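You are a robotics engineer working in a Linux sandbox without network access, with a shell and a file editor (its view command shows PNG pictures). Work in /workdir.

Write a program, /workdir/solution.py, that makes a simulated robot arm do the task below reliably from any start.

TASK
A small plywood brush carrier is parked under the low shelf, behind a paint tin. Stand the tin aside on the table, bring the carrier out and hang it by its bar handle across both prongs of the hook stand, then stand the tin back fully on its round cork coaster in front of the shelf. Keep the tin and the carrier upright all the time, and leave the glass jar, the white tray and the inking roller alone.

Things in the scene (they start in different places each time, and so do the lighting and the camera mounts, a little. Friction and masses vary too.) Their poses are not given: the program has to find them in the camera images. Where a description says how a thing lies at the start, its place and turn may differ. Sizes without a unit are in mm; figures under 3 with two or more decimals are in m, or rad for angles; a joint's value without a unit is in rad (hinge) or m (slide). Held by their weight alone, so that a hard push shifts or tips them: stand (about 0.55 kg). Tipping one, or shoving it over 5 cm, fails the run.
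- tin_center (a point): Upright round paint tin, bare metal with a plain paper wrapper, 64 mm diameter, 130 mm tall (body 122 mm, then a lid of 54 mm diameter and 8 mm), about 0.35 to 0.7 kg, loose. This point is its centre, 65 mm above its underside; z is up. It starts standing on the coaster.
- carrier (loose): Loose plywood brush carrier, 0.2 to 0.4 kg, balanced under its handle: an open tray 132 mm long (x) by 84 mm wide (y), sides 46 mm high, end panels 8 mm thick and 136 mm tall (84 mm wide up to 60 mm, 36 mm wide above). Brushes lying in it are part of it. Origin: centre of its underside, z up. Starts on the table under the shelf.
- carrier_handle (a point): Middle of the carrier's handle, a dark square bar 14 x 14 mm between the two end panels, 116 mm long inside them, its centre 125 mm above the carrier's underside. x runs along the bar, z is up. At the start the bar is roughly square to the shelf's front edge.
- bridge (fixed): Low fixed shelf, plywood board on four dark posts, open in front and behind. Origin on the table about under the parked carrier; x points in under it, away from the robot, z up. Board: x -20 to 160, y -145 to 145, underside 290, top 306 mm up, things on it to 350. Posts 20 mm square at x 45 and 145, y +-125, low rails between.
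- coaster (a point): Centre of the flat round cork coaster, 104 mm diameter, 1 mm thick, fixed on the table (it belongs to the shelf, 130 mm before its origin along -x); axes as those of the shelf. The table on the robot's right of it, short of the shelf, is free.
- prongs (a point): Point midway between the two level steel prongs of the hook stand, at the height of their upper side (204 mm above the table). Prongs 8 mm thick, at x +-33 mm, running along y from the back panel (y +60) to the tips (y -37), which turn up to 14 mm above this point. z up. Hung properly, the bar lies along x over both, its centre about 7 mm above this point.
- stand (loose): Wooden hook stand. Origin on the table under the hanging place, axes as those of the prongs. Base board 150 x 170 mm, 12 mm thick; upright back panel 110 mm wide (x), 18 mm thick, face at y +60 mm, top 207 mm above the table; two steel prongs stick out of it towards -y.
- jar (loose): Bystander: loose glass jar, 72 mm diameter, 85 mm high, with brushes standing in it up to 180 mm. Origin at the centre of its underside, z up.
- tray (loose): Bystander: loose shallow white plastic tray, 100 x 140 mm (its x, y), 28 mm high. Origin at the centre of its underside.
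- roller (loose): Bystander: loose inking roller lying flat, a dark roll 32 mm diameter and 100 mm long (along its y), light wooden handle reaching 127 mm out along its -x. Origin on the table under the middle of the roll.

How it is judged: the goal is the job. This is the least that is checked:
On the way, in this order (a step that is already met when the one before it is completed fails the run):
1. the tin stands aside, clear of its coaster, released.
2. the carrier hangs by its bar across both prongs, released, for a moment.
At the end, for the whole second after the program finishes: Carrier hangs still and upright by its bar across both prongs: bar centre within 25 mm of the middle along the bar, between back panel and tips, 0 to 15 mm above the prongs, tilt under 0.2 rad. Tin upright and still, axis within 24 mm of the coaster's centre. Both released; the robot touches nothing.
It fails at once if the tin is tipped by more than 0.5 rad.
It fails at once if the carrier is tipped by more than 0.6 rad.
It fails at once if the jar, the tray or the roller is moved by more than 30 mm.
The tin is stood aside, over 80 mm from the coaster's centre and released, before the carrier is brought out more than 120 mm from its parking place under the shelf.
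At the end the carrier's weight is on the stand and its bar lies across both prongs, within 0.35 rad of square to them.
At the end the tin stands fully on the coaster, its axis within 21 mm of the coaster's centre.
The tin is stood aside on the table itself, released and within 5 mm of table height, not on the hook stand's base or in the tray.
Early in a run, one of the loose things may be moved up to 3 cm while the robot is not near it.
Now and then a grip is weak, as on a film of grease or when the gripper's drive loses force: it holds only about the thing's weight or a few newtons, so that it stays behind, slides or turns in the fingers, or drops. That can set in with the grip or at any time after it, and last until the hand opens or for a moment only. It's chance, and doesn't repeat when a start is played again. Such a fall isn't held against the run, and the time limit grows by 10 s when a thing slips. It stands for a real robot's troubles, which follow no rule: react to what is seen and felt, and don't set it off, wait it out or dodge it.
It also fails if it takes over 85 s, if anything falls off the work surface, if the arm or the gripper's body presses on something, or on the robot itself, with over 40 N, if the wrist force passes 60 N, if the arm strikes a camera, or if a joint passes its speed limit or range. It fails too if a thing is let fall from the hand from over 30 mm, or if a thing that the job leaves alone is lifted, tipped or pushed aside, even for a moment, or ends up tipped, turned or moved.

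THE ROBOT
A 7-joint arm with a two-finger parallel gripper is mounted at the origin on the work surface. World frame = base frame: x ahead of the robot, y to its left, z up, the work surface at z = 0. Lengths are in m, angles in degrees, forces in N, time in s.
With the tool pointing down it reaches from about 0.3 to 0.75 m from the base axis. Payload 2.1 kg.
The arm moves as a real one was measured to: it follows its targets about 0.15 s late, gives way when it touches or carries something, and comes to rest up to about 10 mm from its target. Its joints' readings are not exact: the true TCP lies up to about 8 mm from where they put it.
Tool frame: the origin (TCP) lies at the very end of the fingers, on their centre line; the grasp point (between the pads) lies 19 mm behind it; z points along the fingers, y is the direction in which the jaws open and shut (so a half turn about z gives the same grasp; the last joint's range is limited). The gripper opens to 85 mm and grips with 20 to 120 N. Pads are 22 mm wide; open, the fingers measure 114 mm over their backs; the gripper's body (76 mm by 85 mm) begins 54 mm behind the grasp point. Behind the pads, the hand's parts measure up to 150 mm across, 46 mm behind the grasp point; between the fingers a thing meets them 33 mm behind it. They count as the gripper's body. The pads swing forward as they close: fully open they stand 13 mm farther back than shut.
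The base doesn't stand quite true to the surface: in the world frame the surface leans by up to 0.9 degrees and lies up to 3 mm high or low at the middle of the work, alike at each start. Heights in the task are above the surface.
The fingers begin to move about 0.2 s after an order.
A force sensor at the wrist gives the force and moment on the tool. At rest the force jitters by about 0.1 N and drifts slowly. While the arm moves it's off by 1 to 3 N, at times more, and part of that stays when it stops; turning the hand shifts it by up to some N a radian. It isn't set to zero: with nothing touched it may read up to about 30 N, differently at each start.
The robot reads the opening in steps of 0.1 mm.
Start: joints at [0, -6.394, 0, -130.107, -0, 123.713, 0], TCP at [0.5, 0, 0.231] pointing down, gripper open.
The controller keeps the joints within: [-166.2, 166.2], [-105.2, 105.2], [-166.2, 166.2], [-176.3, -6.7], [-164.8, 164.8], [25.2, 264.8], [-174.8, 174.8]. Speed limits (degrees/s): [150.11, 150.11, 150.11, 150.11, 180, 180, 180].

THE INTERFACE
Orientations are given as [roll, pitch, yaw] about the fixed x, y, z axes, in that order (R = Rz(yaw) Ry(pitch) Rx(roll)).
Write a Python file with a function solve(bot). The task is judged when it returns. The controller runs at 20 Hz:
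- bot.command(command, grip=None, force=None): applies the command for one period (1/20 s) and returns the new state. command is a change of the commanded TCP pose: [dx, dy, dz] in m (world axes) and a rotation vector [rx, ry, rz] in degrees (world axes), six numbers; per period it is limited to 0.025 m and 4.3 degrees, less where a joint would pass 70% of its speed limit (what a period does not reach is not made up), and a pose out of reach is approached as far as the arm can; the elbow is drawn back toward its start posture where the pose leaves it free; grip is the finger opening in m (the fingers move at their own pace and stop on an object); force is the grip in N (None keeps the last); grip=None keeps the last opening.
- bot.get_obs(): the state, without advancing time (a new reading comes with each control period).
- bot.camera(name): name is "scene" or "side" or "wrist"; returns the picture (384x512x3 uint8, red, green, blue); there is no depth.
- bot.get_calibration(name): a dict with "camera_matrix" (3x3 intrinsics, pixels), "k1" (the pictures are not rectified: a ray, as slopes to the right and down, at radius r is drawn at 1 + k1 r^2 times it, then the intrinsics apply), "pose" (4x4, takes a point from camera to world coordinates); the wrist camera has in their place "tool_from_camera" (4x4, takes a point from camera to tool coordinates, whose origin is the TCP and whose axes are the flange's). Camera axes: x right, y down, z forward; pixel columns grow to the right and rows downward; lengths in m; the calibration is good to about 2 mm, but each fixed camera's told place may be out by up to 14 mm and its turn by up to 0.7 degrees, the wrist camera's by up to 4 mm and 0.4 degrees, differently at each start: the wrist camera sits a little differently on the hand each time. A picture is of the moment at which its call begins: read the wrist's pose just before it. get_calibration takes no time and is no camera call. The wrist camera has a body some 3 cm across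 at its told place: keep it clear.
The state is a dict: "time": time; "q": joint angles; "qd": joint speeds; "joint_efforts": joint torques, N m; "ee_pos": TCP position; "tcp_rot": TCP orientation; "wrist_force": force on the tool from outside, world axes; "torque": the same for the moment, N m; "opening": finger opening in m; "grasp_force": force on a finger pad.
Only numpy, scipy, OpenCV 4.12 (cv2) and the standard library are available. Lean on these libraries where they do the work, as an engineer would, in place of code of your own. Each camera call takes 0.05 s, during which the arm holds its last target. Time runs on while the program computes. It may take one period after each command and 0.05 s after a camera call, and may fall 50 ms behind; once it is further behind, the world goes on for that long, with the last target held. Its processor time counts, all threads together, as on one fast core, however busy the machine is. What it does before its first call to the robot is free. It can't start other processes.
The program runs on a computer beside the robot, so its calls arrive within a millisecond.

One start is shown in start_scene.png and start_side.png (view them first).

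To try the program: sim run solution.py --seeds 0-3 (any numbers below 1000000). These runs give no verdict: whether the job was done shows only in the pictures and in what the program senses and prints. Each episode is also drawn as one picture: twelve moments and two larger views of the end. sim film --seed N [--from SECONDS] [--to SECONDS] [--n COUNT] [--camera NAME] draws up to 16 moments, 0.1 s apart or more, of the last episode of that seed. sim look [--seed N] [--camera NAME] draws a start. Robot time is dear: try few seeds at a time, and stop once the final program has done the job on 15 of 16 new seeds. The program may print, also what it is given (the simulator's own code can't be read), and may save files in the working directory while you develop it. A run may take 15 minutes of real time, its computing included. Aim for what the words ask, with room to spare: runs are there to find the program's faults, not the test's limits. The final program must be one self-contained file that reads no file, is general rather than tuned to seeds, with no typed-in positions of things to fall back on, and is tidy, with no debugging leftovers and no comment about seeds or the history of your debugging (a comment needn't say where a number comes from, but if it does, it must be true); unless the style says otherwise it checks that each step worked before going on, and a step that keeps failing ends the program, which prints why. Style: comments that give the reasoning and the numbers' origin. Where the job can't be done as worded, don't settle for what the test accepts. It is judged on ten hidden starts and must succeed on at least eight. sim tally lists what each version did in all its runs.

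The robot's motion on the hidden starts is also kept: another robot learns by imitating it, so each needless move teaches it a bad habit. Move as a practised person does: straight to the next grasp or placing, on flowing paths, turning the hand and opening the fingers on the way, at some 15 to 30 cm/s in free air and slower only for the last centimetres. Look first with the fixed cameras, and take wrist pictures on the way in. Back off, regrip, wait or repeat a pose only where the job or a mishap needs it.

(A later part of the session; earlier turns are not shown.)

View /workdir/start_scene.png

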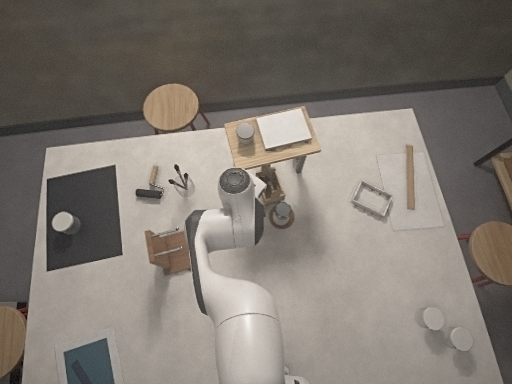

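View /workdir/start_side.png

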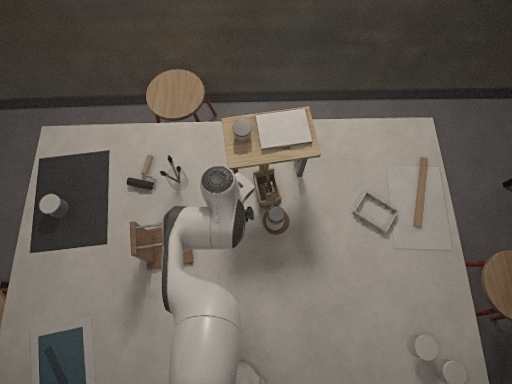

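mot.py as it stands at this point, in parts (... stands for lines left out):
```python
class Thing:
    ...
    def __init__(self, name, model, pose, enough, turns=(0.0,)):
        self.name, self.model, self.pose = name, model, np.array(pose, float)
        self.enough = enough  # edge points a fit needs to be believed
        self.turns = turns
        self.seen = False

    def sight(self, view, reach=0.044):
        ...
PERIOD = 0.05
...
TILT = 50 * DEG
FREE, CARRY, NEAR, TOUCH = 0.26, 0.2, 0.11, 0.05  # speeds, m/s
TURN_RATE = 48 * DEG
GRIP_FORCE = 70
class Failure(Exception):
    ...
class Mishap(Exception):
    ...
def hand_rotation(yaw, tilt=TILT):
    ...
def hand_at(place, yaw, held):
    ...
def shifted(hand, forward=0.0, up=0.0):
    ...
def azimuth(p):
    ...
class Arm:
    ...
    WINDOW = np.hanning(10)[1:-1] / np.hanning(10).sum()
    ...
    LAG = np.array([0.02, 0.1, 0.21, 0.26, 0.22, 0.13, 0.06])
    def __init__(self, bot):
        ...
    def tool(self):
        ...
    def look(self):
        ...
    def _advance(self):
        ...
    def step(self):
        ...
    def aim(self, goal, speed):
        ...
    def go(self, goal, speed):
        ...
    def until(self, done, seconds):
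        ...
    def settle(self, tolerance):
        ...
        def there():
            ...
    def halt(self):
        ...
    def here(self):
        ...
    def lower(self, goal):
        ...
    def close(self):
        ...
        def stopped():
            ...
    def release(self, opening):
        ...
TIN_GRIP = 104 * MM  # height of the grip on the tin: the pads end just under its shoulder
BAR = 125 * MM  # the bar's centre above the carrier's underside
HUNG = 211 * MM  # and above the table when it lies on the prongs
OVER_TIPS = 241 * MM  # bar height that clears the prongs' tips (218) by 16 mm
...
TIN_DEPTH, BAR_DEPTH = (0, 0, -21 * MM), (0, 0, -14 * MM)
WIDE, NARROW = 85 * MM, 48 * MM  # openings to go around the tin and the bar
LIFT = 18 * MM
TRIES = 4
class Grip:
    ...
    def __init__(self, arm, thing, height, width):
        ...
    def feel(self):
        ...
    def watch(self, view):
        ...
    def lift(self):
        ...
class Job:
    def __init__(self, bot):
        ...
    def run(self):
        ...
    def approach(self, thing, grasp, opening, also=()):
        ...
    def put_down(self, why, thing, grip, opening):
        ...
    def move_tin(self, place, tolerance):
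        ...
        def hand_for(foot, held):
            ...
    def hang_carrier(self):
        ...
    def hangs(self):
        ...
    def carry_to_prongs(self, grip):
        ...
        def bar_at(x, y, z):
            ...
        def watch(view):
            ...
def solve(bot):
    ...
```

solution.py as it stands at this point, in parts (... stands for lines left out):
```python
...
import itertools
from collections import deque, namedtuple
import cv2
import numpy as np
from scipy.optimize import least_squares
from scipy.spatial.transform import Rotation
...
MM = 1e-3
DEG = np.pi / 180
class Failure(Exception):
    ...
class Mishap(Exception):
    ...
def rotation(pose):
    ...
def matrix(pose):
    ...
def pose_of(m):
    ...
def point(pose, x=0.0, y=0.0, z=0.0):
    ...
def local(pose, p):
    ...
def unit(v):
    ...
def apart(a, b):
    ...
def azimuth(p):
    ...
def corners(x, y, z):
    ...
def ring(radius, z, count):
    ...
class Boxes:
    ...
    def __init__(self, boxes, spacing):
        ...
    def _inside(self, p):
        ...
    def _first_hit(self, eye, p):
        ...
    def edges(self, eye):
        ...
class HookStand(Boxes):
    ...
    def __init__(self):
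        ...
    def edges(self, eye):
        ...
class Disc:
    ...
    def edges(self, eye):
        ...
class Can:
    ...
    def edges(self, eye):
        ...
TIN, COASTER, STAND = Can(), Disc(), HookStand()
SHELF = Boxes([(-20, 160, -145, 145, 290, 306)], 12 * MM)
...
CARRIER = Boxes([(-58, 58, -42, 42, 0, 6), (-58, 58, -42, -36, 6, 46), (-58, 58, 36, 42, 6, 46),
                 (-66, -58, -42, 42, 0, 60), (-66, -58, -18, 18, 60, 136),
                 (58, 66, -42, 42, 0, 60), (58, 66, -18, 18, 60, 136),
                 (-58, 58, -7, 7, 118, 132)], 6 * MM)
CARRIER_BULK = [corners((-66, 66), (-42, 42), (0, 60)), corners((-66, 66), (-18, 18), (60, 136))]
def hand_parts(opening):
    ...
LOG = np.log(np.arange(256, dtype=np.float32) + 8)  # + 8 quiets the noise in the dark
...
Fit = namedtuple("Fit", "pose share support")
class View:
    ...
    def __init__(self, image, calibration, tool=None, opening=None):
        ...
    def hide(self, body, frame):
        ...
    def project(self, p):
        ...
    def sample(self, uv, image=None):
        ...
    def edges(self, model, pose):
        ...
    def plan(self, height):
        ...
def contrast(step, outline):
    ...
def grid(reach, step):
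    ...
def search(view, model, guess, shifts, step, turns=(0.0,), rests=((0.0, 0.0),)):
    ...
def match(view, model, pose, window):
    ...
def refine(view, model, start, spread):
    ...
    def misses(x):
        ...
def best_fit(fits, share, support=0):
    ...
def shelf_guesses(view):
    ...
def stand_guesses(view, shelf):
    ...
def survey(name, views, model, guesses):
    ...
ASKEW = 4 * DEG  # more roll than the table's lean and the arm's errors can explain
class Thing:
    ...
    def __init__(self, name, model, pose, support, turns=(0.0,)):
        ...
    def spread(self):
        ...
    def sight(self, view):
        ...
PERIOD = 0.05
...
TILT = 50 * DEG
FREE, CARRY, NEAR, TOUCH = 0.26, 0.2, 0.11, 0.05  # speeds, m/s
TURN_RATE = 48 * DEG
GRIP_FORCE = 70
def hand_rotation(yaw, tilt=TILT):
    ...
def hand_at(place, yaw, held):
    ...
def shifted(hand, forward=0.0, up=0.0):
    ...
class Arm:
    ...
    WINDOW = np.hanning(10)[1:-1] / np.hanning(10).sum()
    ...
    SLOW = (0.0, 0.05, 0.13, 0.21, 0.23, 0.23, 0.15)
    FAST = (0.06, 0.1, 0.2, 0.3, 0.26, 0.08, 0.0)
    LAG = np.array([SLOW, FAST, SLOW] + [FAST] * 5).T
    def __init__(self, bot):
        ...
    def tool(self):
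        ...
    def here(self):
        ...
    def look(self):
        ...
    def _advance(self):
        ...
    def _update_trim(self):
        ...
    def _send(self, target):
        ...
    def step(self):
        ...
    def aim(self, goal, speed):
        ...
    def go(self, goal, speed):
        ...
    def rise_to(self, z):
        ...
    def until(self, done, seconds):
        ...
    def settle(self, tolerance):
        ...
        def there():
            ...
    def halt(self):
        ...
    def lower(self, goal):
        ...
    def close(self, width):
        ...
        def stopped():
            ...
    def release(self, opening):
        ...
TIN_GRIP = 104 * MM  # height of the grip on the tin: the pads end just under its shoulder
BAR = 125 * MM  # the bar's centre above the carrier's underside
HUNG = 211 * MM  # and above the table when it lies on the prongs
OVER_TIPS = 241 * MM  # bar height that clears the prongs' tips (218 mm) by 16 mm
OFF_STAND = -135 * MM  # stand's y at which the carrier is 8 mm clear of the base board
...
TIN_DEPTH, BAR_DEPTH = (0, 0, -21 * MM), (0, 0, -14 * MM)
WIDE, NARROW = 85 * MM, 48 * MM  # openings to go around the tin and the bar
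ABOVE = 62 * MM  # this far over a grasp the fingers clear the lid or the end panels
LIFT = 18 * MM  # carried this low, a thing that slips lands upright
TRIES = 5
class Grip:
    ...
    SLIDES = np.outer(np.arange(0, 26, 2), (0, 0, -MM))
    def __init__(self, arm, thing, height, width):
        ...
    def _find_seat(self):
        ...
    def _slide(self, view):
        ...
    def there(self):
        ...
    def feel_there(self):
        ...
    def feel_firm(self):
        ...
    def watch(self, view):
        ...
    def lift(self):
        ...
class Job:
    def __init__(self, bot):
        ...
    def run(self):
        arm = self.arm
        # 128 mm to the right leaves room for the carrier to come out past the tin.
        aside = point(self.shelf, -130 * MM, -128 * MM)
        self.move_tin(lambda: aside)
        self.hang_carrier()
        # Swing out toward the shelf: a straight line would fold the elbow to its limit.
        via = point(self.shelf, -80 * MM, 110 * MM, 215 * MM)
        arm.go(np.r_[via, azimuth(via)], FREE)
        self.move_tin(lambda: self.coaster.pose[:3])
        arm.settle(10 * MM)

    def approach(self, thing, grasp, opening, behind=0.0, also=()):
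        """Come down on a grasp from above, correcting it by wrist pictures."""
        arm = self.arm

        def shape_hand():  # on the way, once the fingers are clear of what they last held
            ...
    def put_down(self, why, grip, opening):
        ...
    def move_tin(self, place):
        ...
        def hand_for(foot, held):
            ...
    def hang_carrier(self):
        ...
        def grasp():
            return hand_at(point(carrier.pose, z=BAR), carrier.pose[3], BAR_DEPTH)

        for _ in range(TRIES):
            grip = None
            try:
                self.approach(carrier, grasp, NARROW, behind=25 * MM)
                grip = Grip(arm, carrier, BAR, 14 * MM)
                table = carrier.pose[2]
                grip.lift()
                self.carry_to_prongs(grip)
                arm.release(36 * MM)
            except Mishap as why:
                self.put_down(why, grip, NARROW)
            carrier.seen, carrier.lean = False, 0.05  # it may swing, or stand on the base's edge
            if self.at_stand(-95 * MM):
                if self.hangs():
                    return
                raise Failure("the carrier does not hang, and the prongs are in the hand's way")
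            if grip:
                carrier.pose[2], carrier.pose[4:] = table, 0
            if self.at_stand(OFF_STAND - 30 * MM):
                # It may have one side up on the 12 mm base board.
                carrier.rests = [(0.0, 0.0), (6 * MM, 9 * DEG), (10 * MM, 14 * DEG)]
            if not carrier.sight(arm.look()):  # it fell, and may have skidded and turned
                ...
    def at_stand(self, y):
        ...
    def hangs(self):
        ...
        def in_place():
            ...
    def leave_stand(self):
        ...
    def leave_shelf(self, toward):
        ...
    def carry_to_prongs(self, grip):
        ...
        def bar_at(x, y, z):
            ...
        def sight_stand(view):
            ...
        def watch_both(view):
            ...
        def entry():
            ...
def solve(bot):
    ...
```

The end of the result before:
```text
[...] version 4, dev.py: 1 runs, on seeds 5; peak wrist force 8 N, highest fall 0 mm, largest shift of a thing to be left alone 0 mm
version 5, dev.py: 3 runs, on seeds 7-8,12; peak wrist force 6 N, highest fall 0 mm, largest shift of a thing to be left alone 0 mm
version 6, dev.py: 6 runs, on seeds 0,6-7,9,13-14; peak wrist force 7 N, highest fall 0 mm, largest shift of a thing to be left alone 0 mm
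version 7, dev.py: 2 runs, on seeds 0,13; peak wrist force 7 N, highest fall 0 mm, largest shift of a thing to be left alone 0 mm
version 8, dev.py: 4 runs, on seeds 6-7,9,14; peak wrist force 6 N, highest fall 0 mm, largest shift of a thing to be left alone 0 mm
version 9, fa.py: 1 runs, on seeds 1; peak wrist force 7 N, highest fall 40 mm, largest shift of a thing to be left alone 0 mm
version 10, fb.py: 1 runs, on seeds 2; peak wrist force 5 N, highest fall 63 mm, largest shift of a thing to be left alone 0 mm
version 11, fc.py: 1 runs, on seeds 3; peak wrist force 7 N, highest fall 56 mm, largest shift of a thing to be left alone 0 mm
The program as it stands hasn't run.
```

```bash
cd /workdir && sed -n 340,642p solution.py
```

```text
        template = np.zeros((101, 101), np.float32)
        for margin, value in ((4, -1), (-4, 1)):
            box = cv2.boxPoints(((50, 50), (180 / 4 + margin, 290 / 4 + margin), yaw))
            cv2.polylines(template, [np.int32(box.round())], True, value, 3)
        _, score, _, (column, row) = cv2.minMaxLoc(cv2.filter2D(wood, -1, template))
        tries.append((score, yaw * DEG, row, column))
    _, yaw, row, column = max(tries)
    middle = np.r_[cells[row, column, :2], 0, yaw, 0, 0]
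    return [np.r_[point(middle, x=-70 * MM), yaw, 0, 0]]


def stand_guesses(view, shelf):
    """Rough fits to the two largest patches of wood in reach and away from the shelf."""
    cells, warmth = view.plan(100 * MM)
    x, y, _ = np.moveaxis(local(shelf, cells), 2, 0)
    wood = (warmth > 0.22) & (np.hypot(cells[..., 0], cells[..., 1]) < 0.8)
    wood &= (x < -0.22) | (np.abs(y) > 0.22)
    count, labels, stats, _ = cv2.connectedComponentsWithStats(
        cv2.morphologyEx(np.uint8(wood), cv2.MORPH_OPEN, np.ones((3, 3))))
    largest = sorted(range(1, count), key=lambda i: -stats[i, cv2.CC_STAT_AREA])[:2]
    middles = [cells[labels == i].mean(0) - (0, 40 * MM, 100 * MM) for i in largest]
    return [search(view, STAND, np.r_[middle, 0, 0, 0], grid(70 * MM, 12 * MM), 12 * MM,
                   np.arange(-42, 43, 7) * DEG) for middle in middles]


def survey(name, views, model, guesses):
    """The pose of the shelf or the stand in the fixed pictures. Each camera's mount has
    an error of its own, so they are fitted one by one and the results averaged."""
    fits = []
    for view in views:
        starts = [search(view, model, guess, grid(16 * MM, 4 * MM), 4 * MM, (-0.06, 0, 0.06))
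                  for guess in guesses(view)]
        fits.append(best_fit([refine(view, model, start, (0.03, 0.03, 0, 0.2, 0, 0))
                              for start in starts], 0.5))
    best = best_fit(fits, 0.5)
    if not best:
        raise Failure(f"the fixed cameras do not show the {name}")
    return np.mean([fit.pose for fit in fits if fit and apart(fit.pose, best.pose) < 0.05], 0)


ASKEW = 4 * DEG  # more roll than the table's lean and the arm's errors can explain


class Thing:
    """A model with the latest estimate of its pose, kept up by wrist pictures."""

    def __init__(self, name, model, pose, support, turns=(0.0,)):
        self.name, self.model, self.pose = name, model, np.array(pose, float)
        self.support = support  # what a fit needs to be believed
        self.share = 0.55
        self.turns, self.rests = turns, [(0.0, 0.0)]
        self.shifts = grid(44 * MM, 4 * MM)  # it may have been moved 30 mm, and the estimate errs
        self.lean = 0.004  # expected pitch and roll
        self.seen = False

    def spread(self):
        return 0.02, 0.02, 0.005, 0.1 * (len(self.turns) > 1), self.lean, self.lean

    def sight(self, view):
        """Follow it from its estimate, and search around that if it is not plainly there."""
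        level = np.r_[self.pose[:4], 0, 0]
        start = self.pose if abs(self.pose[5]) > ASKEW else level
        fits = [refine(view, self.model, start, self.spread())]
        if fits[0] and fits[0].share < (0.65 if self.seen else 0.8):
            guess = search(view, self.model, level, self.shifts, 4 * MM, self.turns, self.rests)
            fits.append(refine(view, self.model, guess, self.spread()))
        fit = best_fit(fits, self.share, self.support)
        if fit:
            self.pose, self.seen = fit.pose, True
        return bool(fit)


# ------------------------------------------------------------------ motion
# A hand pose is [x, y, z, yaw] of the TCP. The hand leans TILT from the vertical,
# fingers forward along yaw, jaws level.

PERIOD = 0.05
# Leaning 50 degrees keeps the wrist clear of the shelf while the pads hold the middle of
# the bar. The tin is held at the same lean, so the wrist passes its awkward posture
# (joint 6 at 180 degrees, where it can flip over) only once, on the first move.
TILT = 50 * DEG
FREE, CARRY, NEAR, TOUCH = 0.26, 0.2, 0.11, 0.05  # speeds, m/s
TURN_RATE = 48 * DEG
GRIP_FORCE = 70


def hand_rotation(yaw, tilt=TILT):
    return Rotation.from_euler("ZYX", (yaw, -tilt, np.pi))


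def hand_at(place, yaw, held):
    """The hand pose that puts the tool-frame point `held` at `place`."""
    return np.r_[place - hand_rotation(yaw).apply(held), yaw]


def shifted(hand, forward=0.0, up=0.0):
    return hand + (forward * np.cos(hand[3]), forward * np.sin(hand[3]), up, 0)


class Arm:
    """Flowing motion: a lead point runs straight from goal to goal, and the arm
    follows its running mean over 0.4 s, which rounds corners, starts and stops."""

    WINDOW = np.hanning(10)[1:-1] / np.hanning(10).sum()
    # Weight of the last targets, newest first, in the arm's pose; rounded from logged moves.
    # It follows faster sideways (y) than in reach and height.
    SLOW = (0.0, 0.05, 0.13, 0.21, 0.23, 0.23, 0.15)
    FAST = (0.06, 0.1, 0.2, 0.3, 0.26, 0.08, 0.0)
    LAG = np.array([SLOW, FAST, SLOW] + [FAST] * 5).T

    def __init__(self, bot):
        self.bot = bot
        self.obs = bot.get_obs()
        self.sent = self.tool()
        self.lead = np.r_[self.obs["ee_pos"], 0.0, 0.0]  # a hand pose and the lean
        self.trail = deque([self.lead] * 8, 8)
        self.path = deque([self.lead] * 2, 2)
        self.targets = deque([np.r_[self.obs["ee_pos"], np.zeros(5)]] * 7, 7)
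        self.forces = deque([np.array(self.obs["wrist_force"])], 10)
        self.goal, self.speed, self.arrived = None, FREE, True
        self.trim, self.trimming = np.zeros(6), True
        self.opening = None
        self.watch = None  # is shown a wrist picture four times a second
        self.feel = None  # is called after each period
        self.last_look = -1.0

    def tool(self):
        m = np.eye(4)
        m[:3, :3] = Rotation.from_euler("xyz", self.obs["tcp_rot"], degrees=True).as_matrix()
        m[:3, 3] = self.obs["ee_pos"]
        return m

    def here(self):
        return self.lead[:4].copy()

    def look(self):
        self.obs = self.bot.get_obs()
        self.last_look = self.obs["time"]
        image = self.bot.camera("wrist")
        self._advance()  # the picture took one period, with the target held
        self.targets.appendleft(self.targets[0])
        return View(image, self.bot.get_calibration("wrist"), self.tool(), self.obs["opening"])

    def _advance(self):
        if not self.arrived:
            gap = np.r_[self.goal(), TILT] - self.lead
            periods = max(np.linalg.norm(gap[:3]) / self.speed,
                          np.abs(gap[3:]).max() / TURN_RATE) / PERIOD
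            self.lead = self.lead + gap / max(periods, 1)
            self.arrived = periods <= 1
        self.trail.append(self.lead)
        self.path.append(self.WINDOW @ np.array(self.trail))

    def _update_trim(self):
        """Friction and load hold the arm several mm off its targets. What the recent
        targets and the arm's lag do not explain is commanded on top."""
        due, tool = (self.LAG * np.array(self.targets)).sum(0), self.tool()
        turn = (Rotation.from_rotvec(due[3:6]) * hand_rotation(*due[6:])
                * Rotation.from_matrix(tool[:3, :3]).inv())
        limit = np.repeat((30 * MM, 6 * DEG), 3)
        offset = np.clip(np.r_[due[:3] - tool[:3, 3], turn.as_rotvec()], -limit, limit)
        self.trim += np.repeat((0.18, 0.1), 3) * (offset - self.trim)

    def _send(self, target):
        move = target[:3] + self.trim[:3] - self.sent[:3, 3]
        turn = (Rotation.from_rotvec(self.trim[3:]) * hand_rotation(*target[3:])
                * Rotation.from_matrix(self.sent[:3, :3]).inv()).as_rotvec()
        # Stay inside the controller's limits per period, as it drops what exceeds them.
        move *= min(1, 24 * MM / (np.linalg.norm(move) + 1e-9))
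        turn *= min(1, 3.8 * DEG / (np.linalg.norm(turn) + 1e-9))
        self.sent[:3, 3] += move
        self.sent[:3, :3] = Rotation.from_rotvec(turn).as_matrix() @ self.sent[:3, :3]
        self.targets.appendleft(np.r_[self.sent[:3, 3], self.trim[3:], target[3:]])
        self.obs = self.bot.command(np.r_[move, turn / DEG], self.opening, GRIP_FORCE)

    def step(self):
        if self.trimming:
            self._update_trim()
        self._advance()
        looking = self.watch and self.obs["time"] - self.last_look > 0.18
        # Before a picture the target is held for two periods, so aim between them.
        self._send(self.path[1] + (self.path[1] - self.path[0]) * (0.5 if looking else 0))
        self.forces.append(np.array(self.obs["wrist_force"]))
        if np.linalg.norm(self.forces[-1] - self.forces[0]) > 25:
            self.forces = deque([self.forces[-1]], 10)
            raise Mishap("the hand ran into something")
        if self.feel:
            self.feel()
        if looking:
            self.watch(self.look())

    def aim(self, goal, speed):
        """Set off for a hand pose, or a function giving one that pictures may still correct."""
        self.goal = goal if callable(goal) else lambda: goal
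        self.speed, self.arrived = speed, False

    def go(self, goal, speed):
        """Returns as soon as the lead point is there, so that the next move joins on."""
        self.aim(goal, speed)
        while not self.arrived:
            self.step()

    def rise_to(self, z):
        if self.lead[2] < z - 5 * MM:
            self.go(shifted(self.here(), up=z - self.lead[2]), CARRY)

    def until(self, done, seconds):
        for _ in range(round(seconds / PERIOD)):
            if done():
                return True
            self.step()
        return done()

    def settle(self, tolerance):
        """Wait, if need be, until the hand itself is at the goal."""
        def there():
            self.arrived = False
            return np.linalg.norm(self.goal()[:3] - self.obs["ee_pos"]) < tolerance
        return self.until(there, 1.5)

    def halt(self):
        self.lead, self.arrived = self.path[1], True
        self.trail.extend([self.lead] * 8)

    def lower(self, goal):
        """Sink to the goal and up to 12 mm beyond, until the load bears on something."""
        # In motion the force is off by 1 to 3 N; 4 N more than while carrying is a touch.
        carrying = np.median(self.forces, 0)[2]
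        self.aim(shifted(goal, up=-12 * MM), TOUCH)
        seconds = 1.0 + np.linalg.norm(self.goal()[:3] - self.lead[:3]) / TOUCH
        touched = self.until(lambda: self.forces[-1][2] > carrying + 4, seconds)
        self.halt()
        return touched

    def close(self, width):
        """Shut the fingers on a thing `width` wide; returns the opening at which they stop."""
        start, widths = self.obs["opening"], deque([np.inf], 3)

        def stopped():
            widths.append(self.obs["opening"])
            self.trimming = widths[-1] > width + 15 * MM  # no tugging at what they touch
            return np.ptp(widths) < 0.5 * MM and widths[-1] < start - 2 * MM

        self.opening = 0.0
        self.until(stopped, 1.5)
        self.trimming = True
        return self.obs["opening"]

    def release(self, opening):
        self.watch = self.feel = None
        self.opening, self.trimming = opening, False
        if not self.until(lambda: self.obs["opening"] > opening - 6 * MM, 1.5):
            raise Failure("the fingers do not open")
        self.trimming = True


# --------------------------------------------------------------------- job

TIN_GRIP = 104 * MM  # height of the grip on the tin: the pads end just under its shoulder
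BAR = 125 * MM  # the bar's centre above the carrier's underside
HUNG = 211 * MM  # and above the table when it lies on the prongs
OVER_TIPS = 241 * MM  # bar height that clears the prongs' tips (218 mm) by 16 mm
OFF_STAND = -135 * MM  # stand's y at which the carrier is 8 mm clear of the base board
# The gripped points in the tool frame. At 14 mm the bar lies well on the pads and the near
# end panel stays short of the gripper's body, which begins 73 mm behind the TCP.
TIN_DEPTH, BAR_DEPTH = (0, 0, -21 * MM), (0, 0, -14 * MM)
WIDE, NARROW = 85 * MM, 48 * MM  # openings to go around the tin and the bar
ABOVE = 62 * MM  # this far over a grasp the fingers clear the lid or the end panels
LIFT = 18 * MM  # carried this low, a thing that slips lands upright
TRIES = 5


class Grip:
    """A thing in the hand: where it sits, and whether it stays there."""

    SLIDES = np.outer(np.arange(0, 26, 2), (0, 0, -MM))

    def __init__(self, arm, thing, height, width):
        self.arm, self.thing, self.height = arm, thing, height
        self.width = arm.close(width)
        if abs(self.width - width) > 5 * MM:
            raise Mishap(f"the fingers missed the {thing.name}")
        self.floor = arm.obs["ee_pos"][2]  # the hand's height with the thing on the table
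        self.askew = abs(thing.pose[5]) > ASKEW
        self.pad_forces = deque([GRIP_FORCE], 2)
        self._find_seat()

    def _find_seat(self):
        view = self.arm.look()
        self.thing.sight(view)
        self.seat = np.linalg.inv(view.tool) @ matrix(self.thing.pose)
        self.held = (self.seat @ (0, 0, self.height, 1))[:3]
        self.share = self._slide(view)[1]

    def _slide(self, view):
        """How far the thing is from its seat in the hand, and the share of that fit."""
        model, due = self.thing.model, pose_of(view.tool @ self.seat)
        starts = [due, search(view, model, due, self.SLIDES, 2 * MM)]
        if starts[1][2] > due[2] - 3 * MM:
            del starts[1]
        fits = [refine(view, model, start, (0.003, 0.003, 0.003, 0, 0.004, 0)) for start in starts]
        fit = best_fit(fits, 0) or Fit(due, 0, 0)
        return np.linalg.norm(fit.pose[:3] - due[:3]), fit.share
```

```bash
cd /workdir && python3 - <<'E'
s=open('solution.py').read()
s=s.replace("""        self.turns, self.rests = turns, [(0.0, 0.0)]
""","""        self.turns = turns
        self.rests = []  # the heights and rolls it may rest at, if not level where it is
""")
s=s.replace("""            guess = search(view, self.model, level, self.shifts, 4 * MM, self.turns, self.rests)
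""","""            rests = [(z - level[2], roll) for z, roll in self.rests or [(level[2], 0.0)]]
            guess = search(view, self.model, level, self.shifts, 4 * MM, self.turns, rests)
""")
s=s.replace("""                carrier.rests = [(0.0, 0.0), (6 * MM, 9 * DEG), (10 * MM, 14 * DEG)]
""","""                z = self.stand.pose[2]
                carrier.rests = [(z, 0.0), (z + 6 * MM, 9 * DEG), (z + 10 * MM, 14 * DEG)]
""")
open('solution.py','w').write(s)
E
grep -n "rests" solution.py
sed -n '/^_F={}/,$p' fb.py > fb.tail; sed -n '/^_F={}/,$p' fc.py > fc.tail
sed -i "s/if _once('car',car and sy>-.19,t,.15)/if _once('car',car and sy>-.19,t,.001)/" fc.tail
cat solution.py wrap.py fb.tail > fb.py; cat solution.py wrap.py fc.tail > fc.py
sim run fb.py --seeds 2; sim run fc.py --seeds 3
```

```text
268:def search(view, model, guess, shifts, step, turns=(0.0,), rests=((0.0, 0.0),)):
269:    """The best of the given shifts (`step` apart), turns and rests (rise, roll) of a guess."""
271:    for turn, (rise, roll) in itertools.product(turns, rests):
391:        self.rests = []  # the heights and rolls it may rest at, if not level where it is
405:            rests = [(z - level[2], roll) for z, roll in self.rests or [(level[2], 0.0)]]
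406:            guess = search(view, self.model, level, self.shifts, 4 * MM, self.turns, rests)
823:                carrier.rests = [(z, 0.0), (z + 6 * MM, 9 * DEG), (z + 10 * MM, 14 * DEG)]
seed 2: ran (28.37 s, 0.68 s of it while the program computed)
  peaks (forces smoothed over 0.04 s; joint_speed as a share of its limit): {'wrist_N': 5.36, 'joint_speed': 0.59}
  printed:
    tin off 4.8; inject car 11.8
    Mishap at 12.1 s: the carrier slid out of the fingers
    hang True [  2.  -5. 214.] yaw -1 r 0.631
    tin off 2.3; rec 1190120 q4min -161.2 q3 37 q5 92 qdmax 98
    slide max 4.2 share min 0.28
seed 2 drawn, picture: /workdir/pics/film_39_2.png
1 run
seed 3: ran (31.21 s, 0.51 s of it while the program computed)
  peaks (forces smoothed over 0.04 s; joint_speed as a share of its limit): {'wrist_N': 8.37, 'joint_speed': 0.59}
  printed:
    tin off 2.4; inject car 11.6
    Mishap at 11.7 s: fake
    hang True [ -2.  -6. 211.] yaw -0 r 0.585
    inject tin 24.3
    Mishap at 24.5 s: the tin slid out of the fingers
    tin off 0.5; rec 1191785 q4min -162.1 q3 30 q5 41 qdmax 101
    slide max 2.4 share min 0.86
seed 3 drawn, picture: /workdir/pics/film_40_3.png
1 run
```

View /workdir/pics/film_39_2.png

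View /workdir/pics/film_40_3.png

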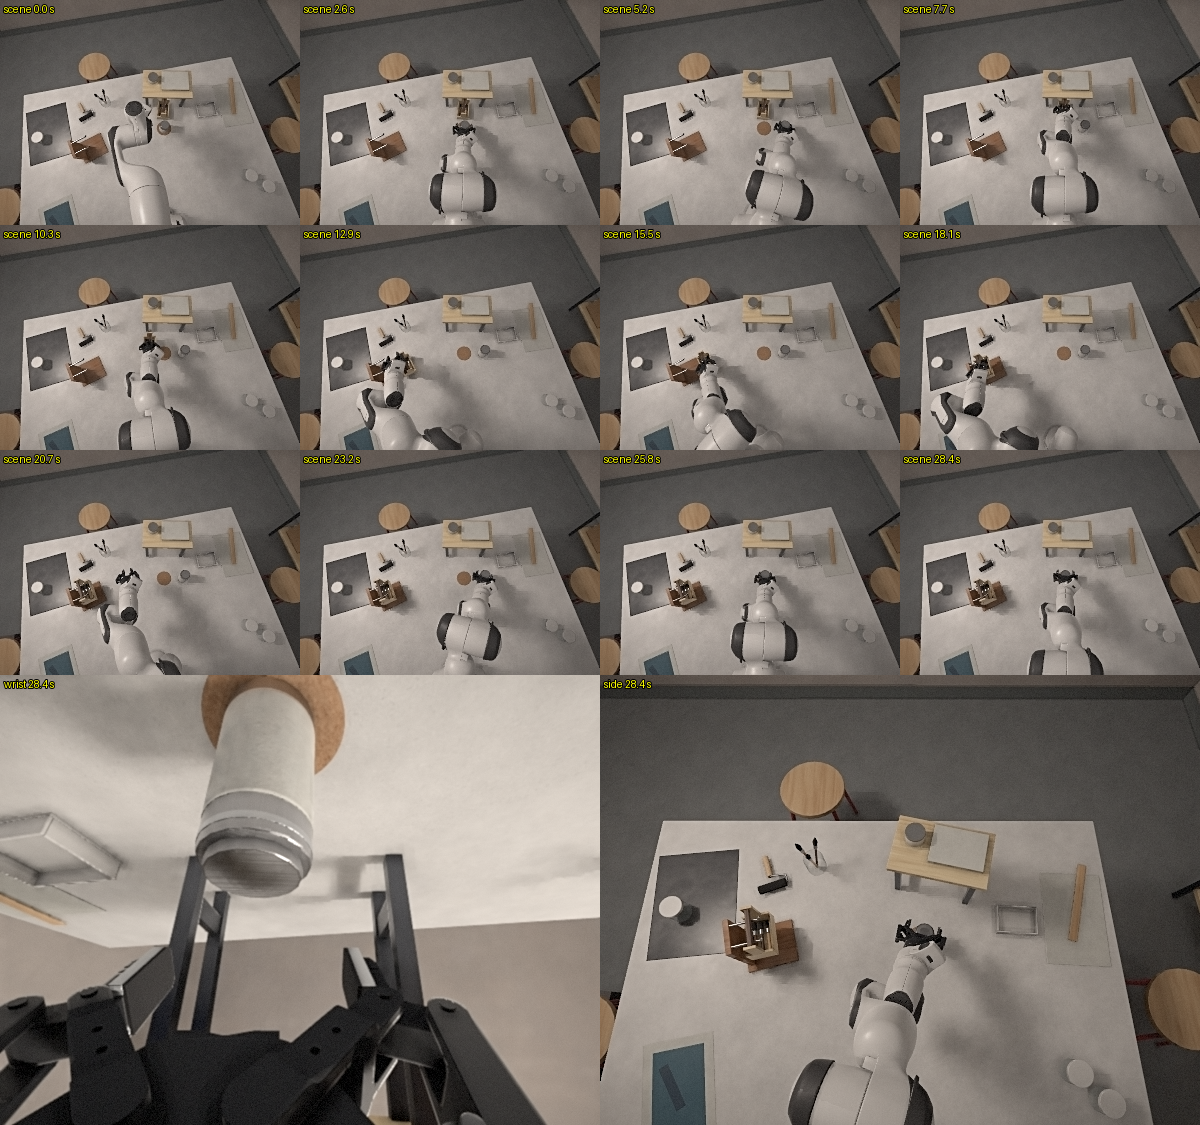

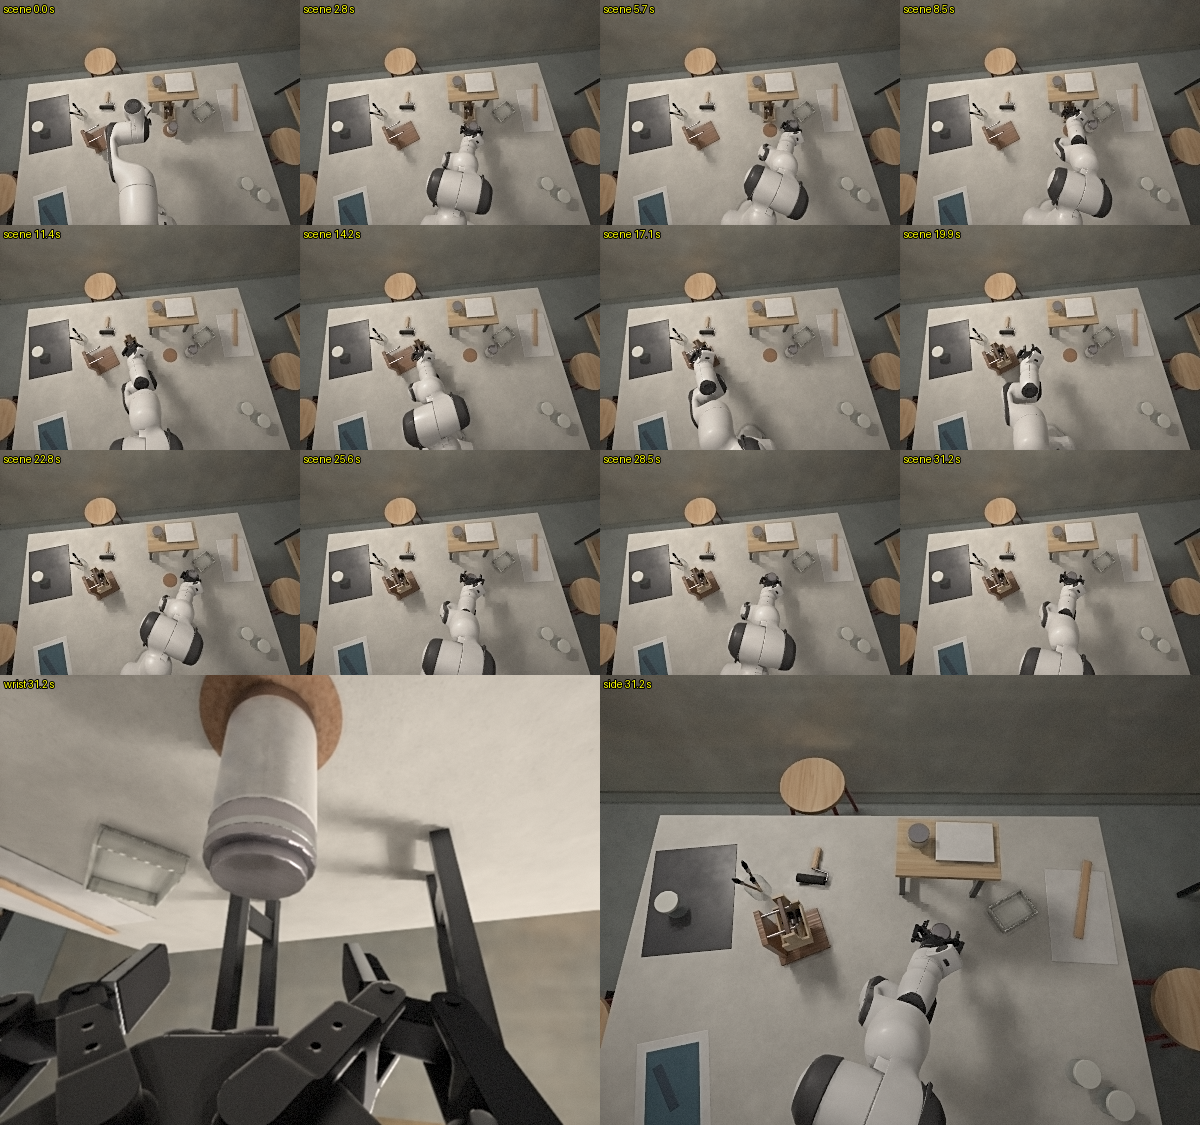

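```bash
cd /workdir && python3 - <<'E'
s=open('solution.py').read()
s=s.replace("""        arm.settle(10 * MM)

    def approach""","""        arm.settle(10 * MM)
        x, y, z = local(self.stand.pose, point(self.carrier.pose, z=BAR)) / MM
        print(f"Done: the bar was seen at ({x:.0f}, {y:.0f}, {z:.0f}) mm on the stand, the tin "
              f"{apart(self.tin.pose, self.coaster.pose) / MM:.0f} mm from the coaster's centre.")

    def approach""")
open('solution.py','w').write(s)
E
awk 'length>100' solution.py; python3 -m pyflakes solution.py 2>/dev/null; sim run solution.py --seeds 100-103
```

```text
        """Lift the open hand off the bar, and see on the way whether the bar stays on the prongs."""
seed 100: ran (22.48 s, 0.38 s of it while the program computed)
  peaks (forces smoothed over 0.04 s; joint_speed as a share of its limit): {'wrist_N': 5.71, 'joint_speed': 0.6}
  printed:
    Done: the bar was seen at (5, -8, 213) mm on the stand, the tin 2 mm from the coaster's centre.
seed 101: ran (22.65 s, 0.35 s of it while the program computed)
  peaks (forces smoothed over 0.04 s; joint_speed as a share of its limit): {'wrist_N': 7.06, 'joint_speed': 0.58}
  printed:
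    Done: the bar was seen at (7, -11, 210) mm on the stand, the tin 4 mm from the coaster's centre.
seed 102: ran (22.52 s, 0.32 s of it while the program computed)
  peaks (forces smoothed over 0.04 s; joint_speed as a share of its limit): {'wrist_N': 6.04, 'joint_speed': 0.61}
  printed:
    Done: the bar was seen at (-1, -8, 210) mm on the stand, the tin 1 mm from the coaster's centre.
seed 103: ran (23.24 s, 0.34 s of it while the program computed)
  peaks (forces smoothed over 0.04 s; joint_speed as a share of its limit): {'wrist_N': 6.59, 'joint_speed': 0.59}
  printed:
    Done: the bar was seen at (9, -8, 213) mm on the stand, the tin 3 mm from the coaster's centre.
seed 100 drawn, picture: /workdir/pics/film_44_100.png
seed 101 drawn, picture: /workdir/pics/film_44_101.png
seed 102 drawn, picture: /workdir/pics/film_44_102.png
seed 103 drawn, picture: /workdir/pics/film_44_103.png
4 run
```

View /workdir/pics/film_44_103.png

```bash
cd /workdir && sim run solution.py --seeds 104-107
```

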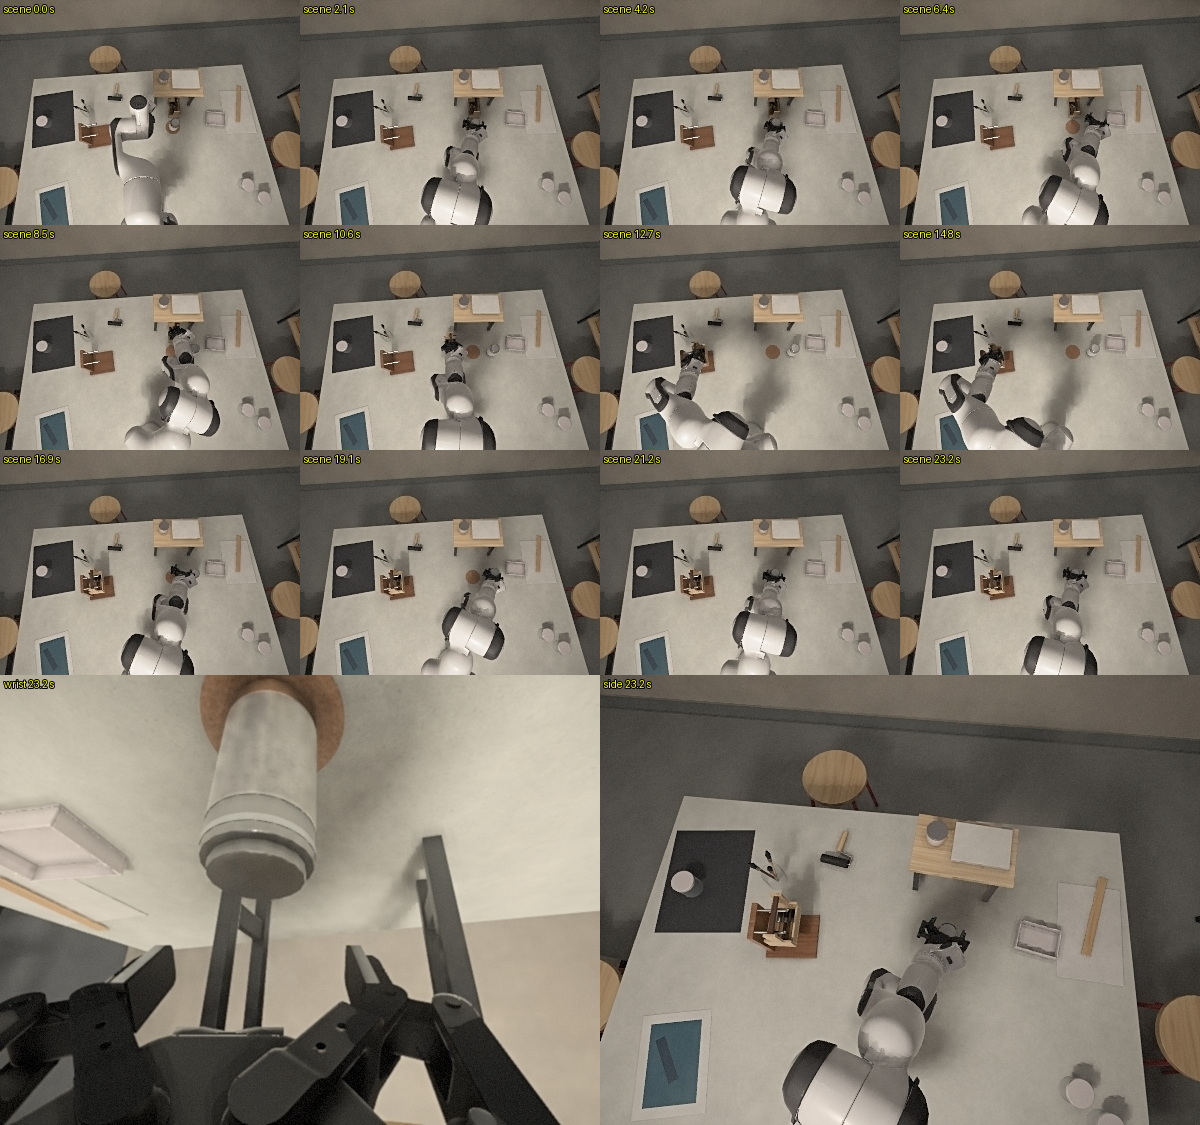

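```text
seed 104: ran (22.69 s, 0.34 s of it while the program computed)
  peaks (forces smoothed over 0.04 s; joint_speed as a share of its limit): {'wrist_N': 6.92, 'joint_speed': 0.56}
  printed:
    Done: the bar was seen at (3, -7, 215) mm on the stand, the tin 5 mm from the coaster's centre.
seed 105: ran (21.67 s, 0.38 s of it while the program computed)
  peaks (forces smoothed over 0.04 s; joint_speed as a share of its limit): {'wrist_N': 6.59, 'joint_speed': 0.58}
  printed:
    Done: the bar was seen at (10, -6, 213) mm on the stand, the tin 4 mm from the coaster's centre.
seed 106: ran (26.21 s, 0.36 s of it while the program computed)
  peaks (forces smoothed over 0.04 s; joint_speed as a share of its limit): {'wrist_N': 6.16, 'joint_speed': 0.6}
  printed:
    Mishap at 11.2 s: the grip on the carrier went slack
    Done: the bar was seen at (4, -7, 215) mm on the stand, the tin 4 mm from the coaster's centre.
seed 107: ran (22.32 s, 0.37 s of it while the program computed)
  peaks (forces smoothed over 0.04 s; joint_speed as a share of its limit): {'wrist_N': 6.11, 'joint_speed': 0.59}
  printed:
    Done: the bar was seen at (7, -7, 217) mm on the stand, the tin 0 mm from the coaster's centre.
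seed 104 drawn, picture: /workdir/pics/film_48_104.png
seed 105 drawn, picture: /workdir/pics/film_48_105.png
seed 106 drawn, picture: /workdir/pics/film_48_106.png
seed 107 drawn, picture: /workdir/pics/film_48_107.png
4 run
```

View /workdir/pics/film_48_106.png

```bash
cd /workdir && sim run solution.py --seeds 108-111
```

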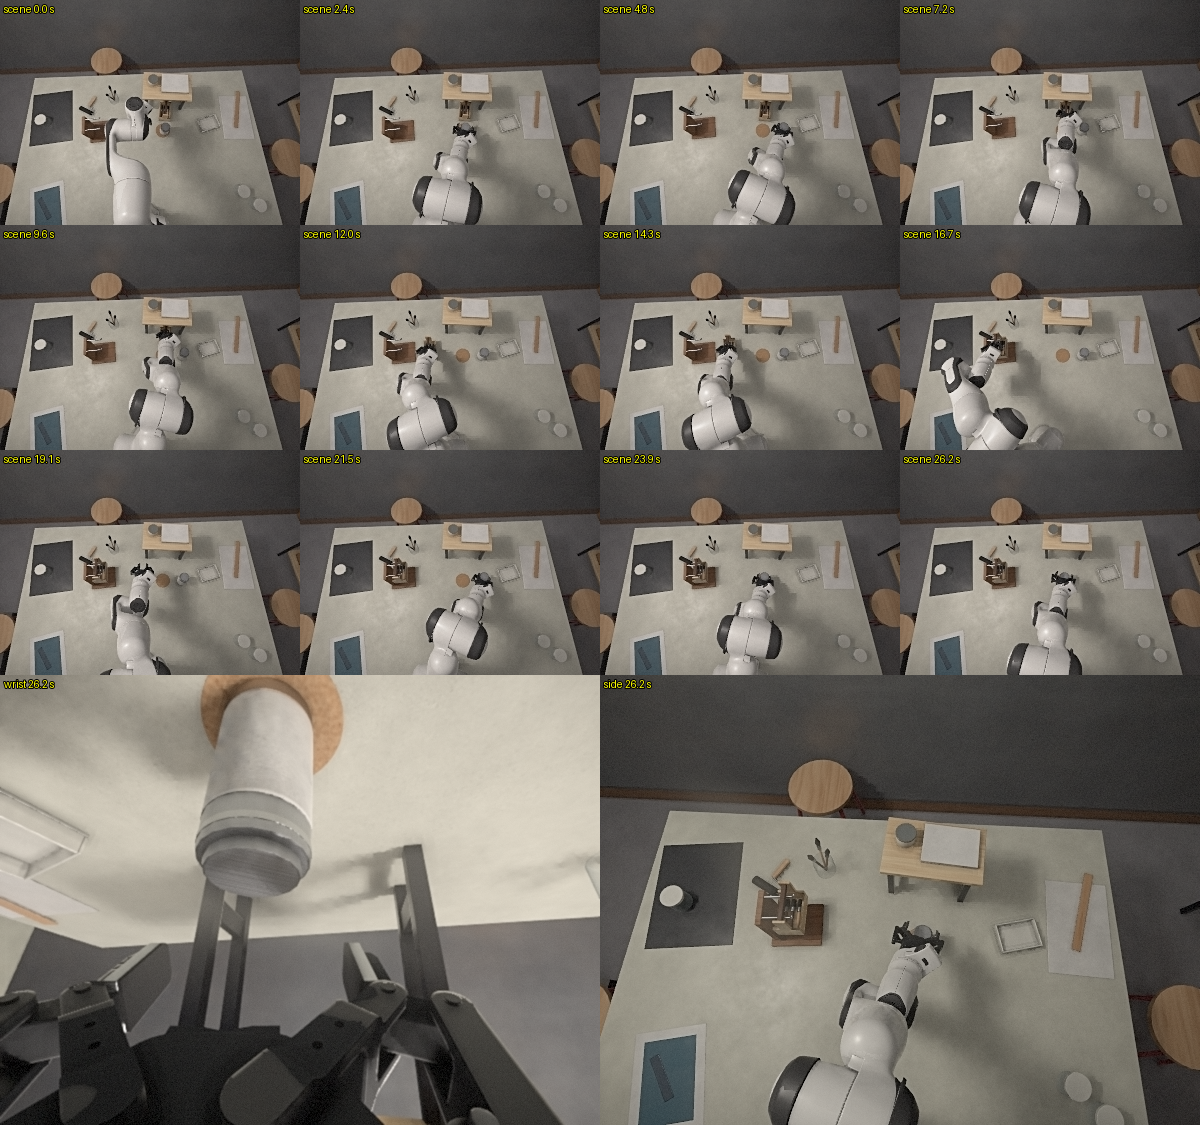

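```text
seed 108: ran (22.27 s, 0.37 s of it while the program computed)
  peaks (forces smoothed over 0.04 s; joint_speed as a share of its limit): {'wrist_N': 4.95, 'joint_speed': 0.59}
  printed:
    Done: the bar was seen at (12, -9, 216) mm on the stand, the tin 1 mm from the coaster's centre.
seed 109: ran (22.06 s, 0.36 s of it while the program computed)
  peaks (forces smoothed over 0.04 s; joint_speed as a share of its limit): {'wrist_N': 6.78, 'joint_speed': 0.6}
  printed:
    Done: the bar was seen at (8, -7, 214) mm on the stand, the tin 4 mm from the coaster's centre.
seed 110: ran (23.73 s, 0.33 s of it while the program computed)
  peaks (forces smoothed over 0.04 s; joint_speed as a share of its limit): {'wrist_N': 7.46, 'joint_speed': 0.58}
  printed:
    Done: the bar was seen at (1, -9, 212) mm on the stand, the tin 3 mm from the coaster's centre.
seed 111: ran (17.67 s, 0.42 s of it while the program computed)
  peaks (forces smoothed over 0.04 s; joint_speed as a share of its limit): {'wrist_N': 5.53, 'joint_speed': 0.63}
  printed:
    Stopped: the carrier does not hang, and the prongs are in the hand's way
seed 108 drawn, picture: /workdir/pics/film_52_108.png
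seed 109 drawn, picture: /workdir/pics/film_52_109.png
seed 110 drawn, picture: /workdir/pics/film_52_110.png
seed 111 drawn, picture: /workdir/pics/film_52_111.png
4 run
```

View /workdir/pics/film_52_111.png

```bash
cd /workdir && sim film --seed 111 --from 11.5 --to 17.5 --n 16 --camera wrist; sim tally | tail -3
```

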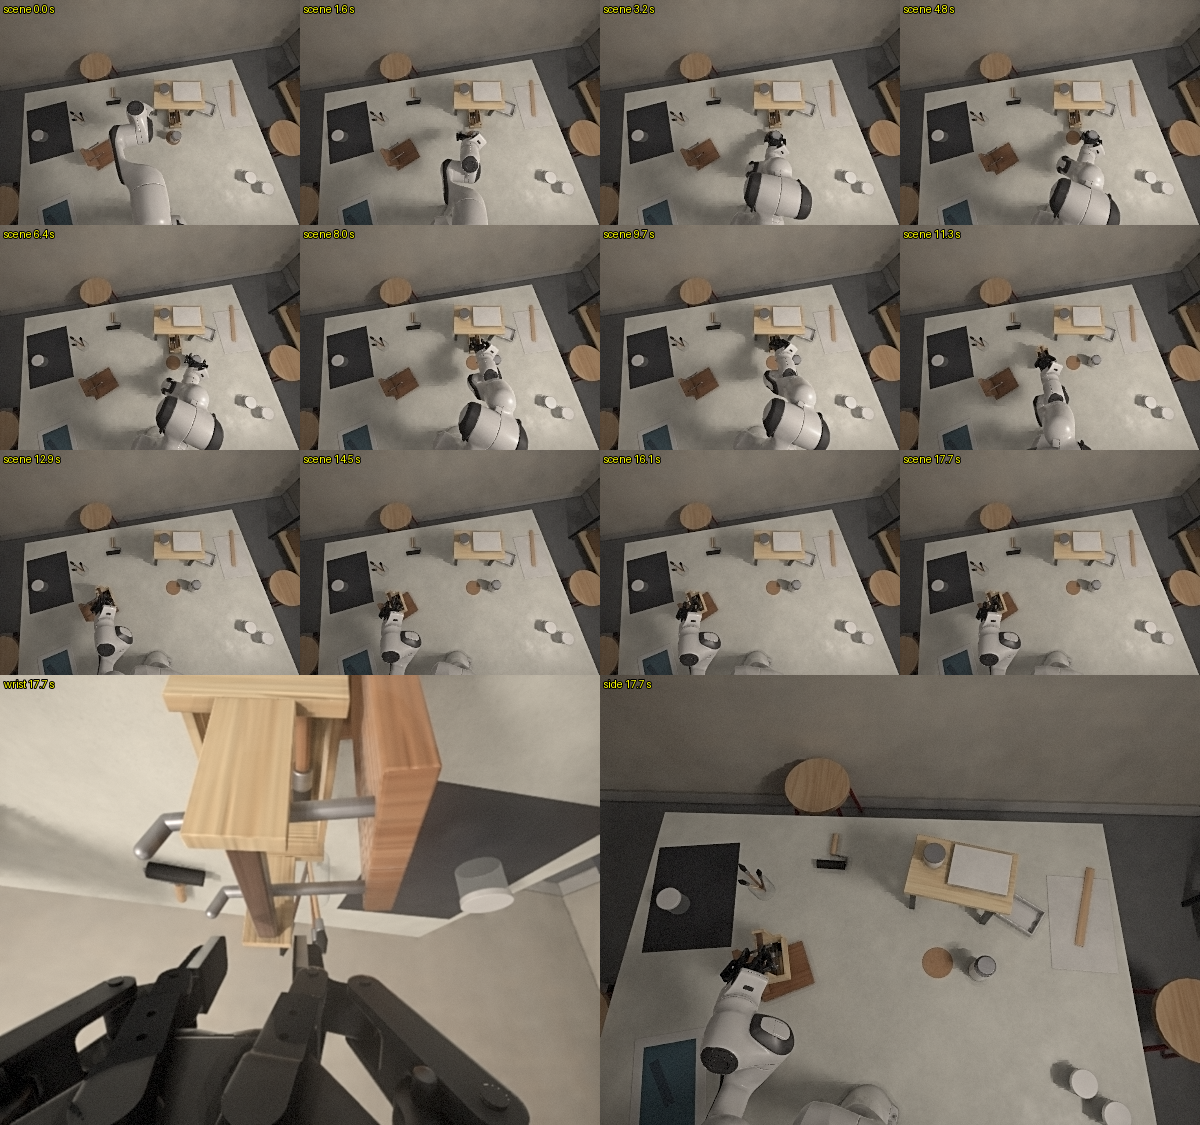

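```text
picture: /workdir/pics/part_1_111.png
version 12, fb.py: 1 runs, on seeds 2; peak wrist force 5 N, highest fall 63 mm, largest shift of a thing to be left alone 0 mm
version 13, fc.py: 1 runs, on seeds 3; peak wrist force 8 N, highest fall 6 mm, largest shift of a thing to be left alone 0 mm
version 14, solution.py as it stands: 12 runs, on seeds 100-111; peak wrist force 8 N, highest fall 2 mm, largest shift of a thing to be left alone 0 mm
```

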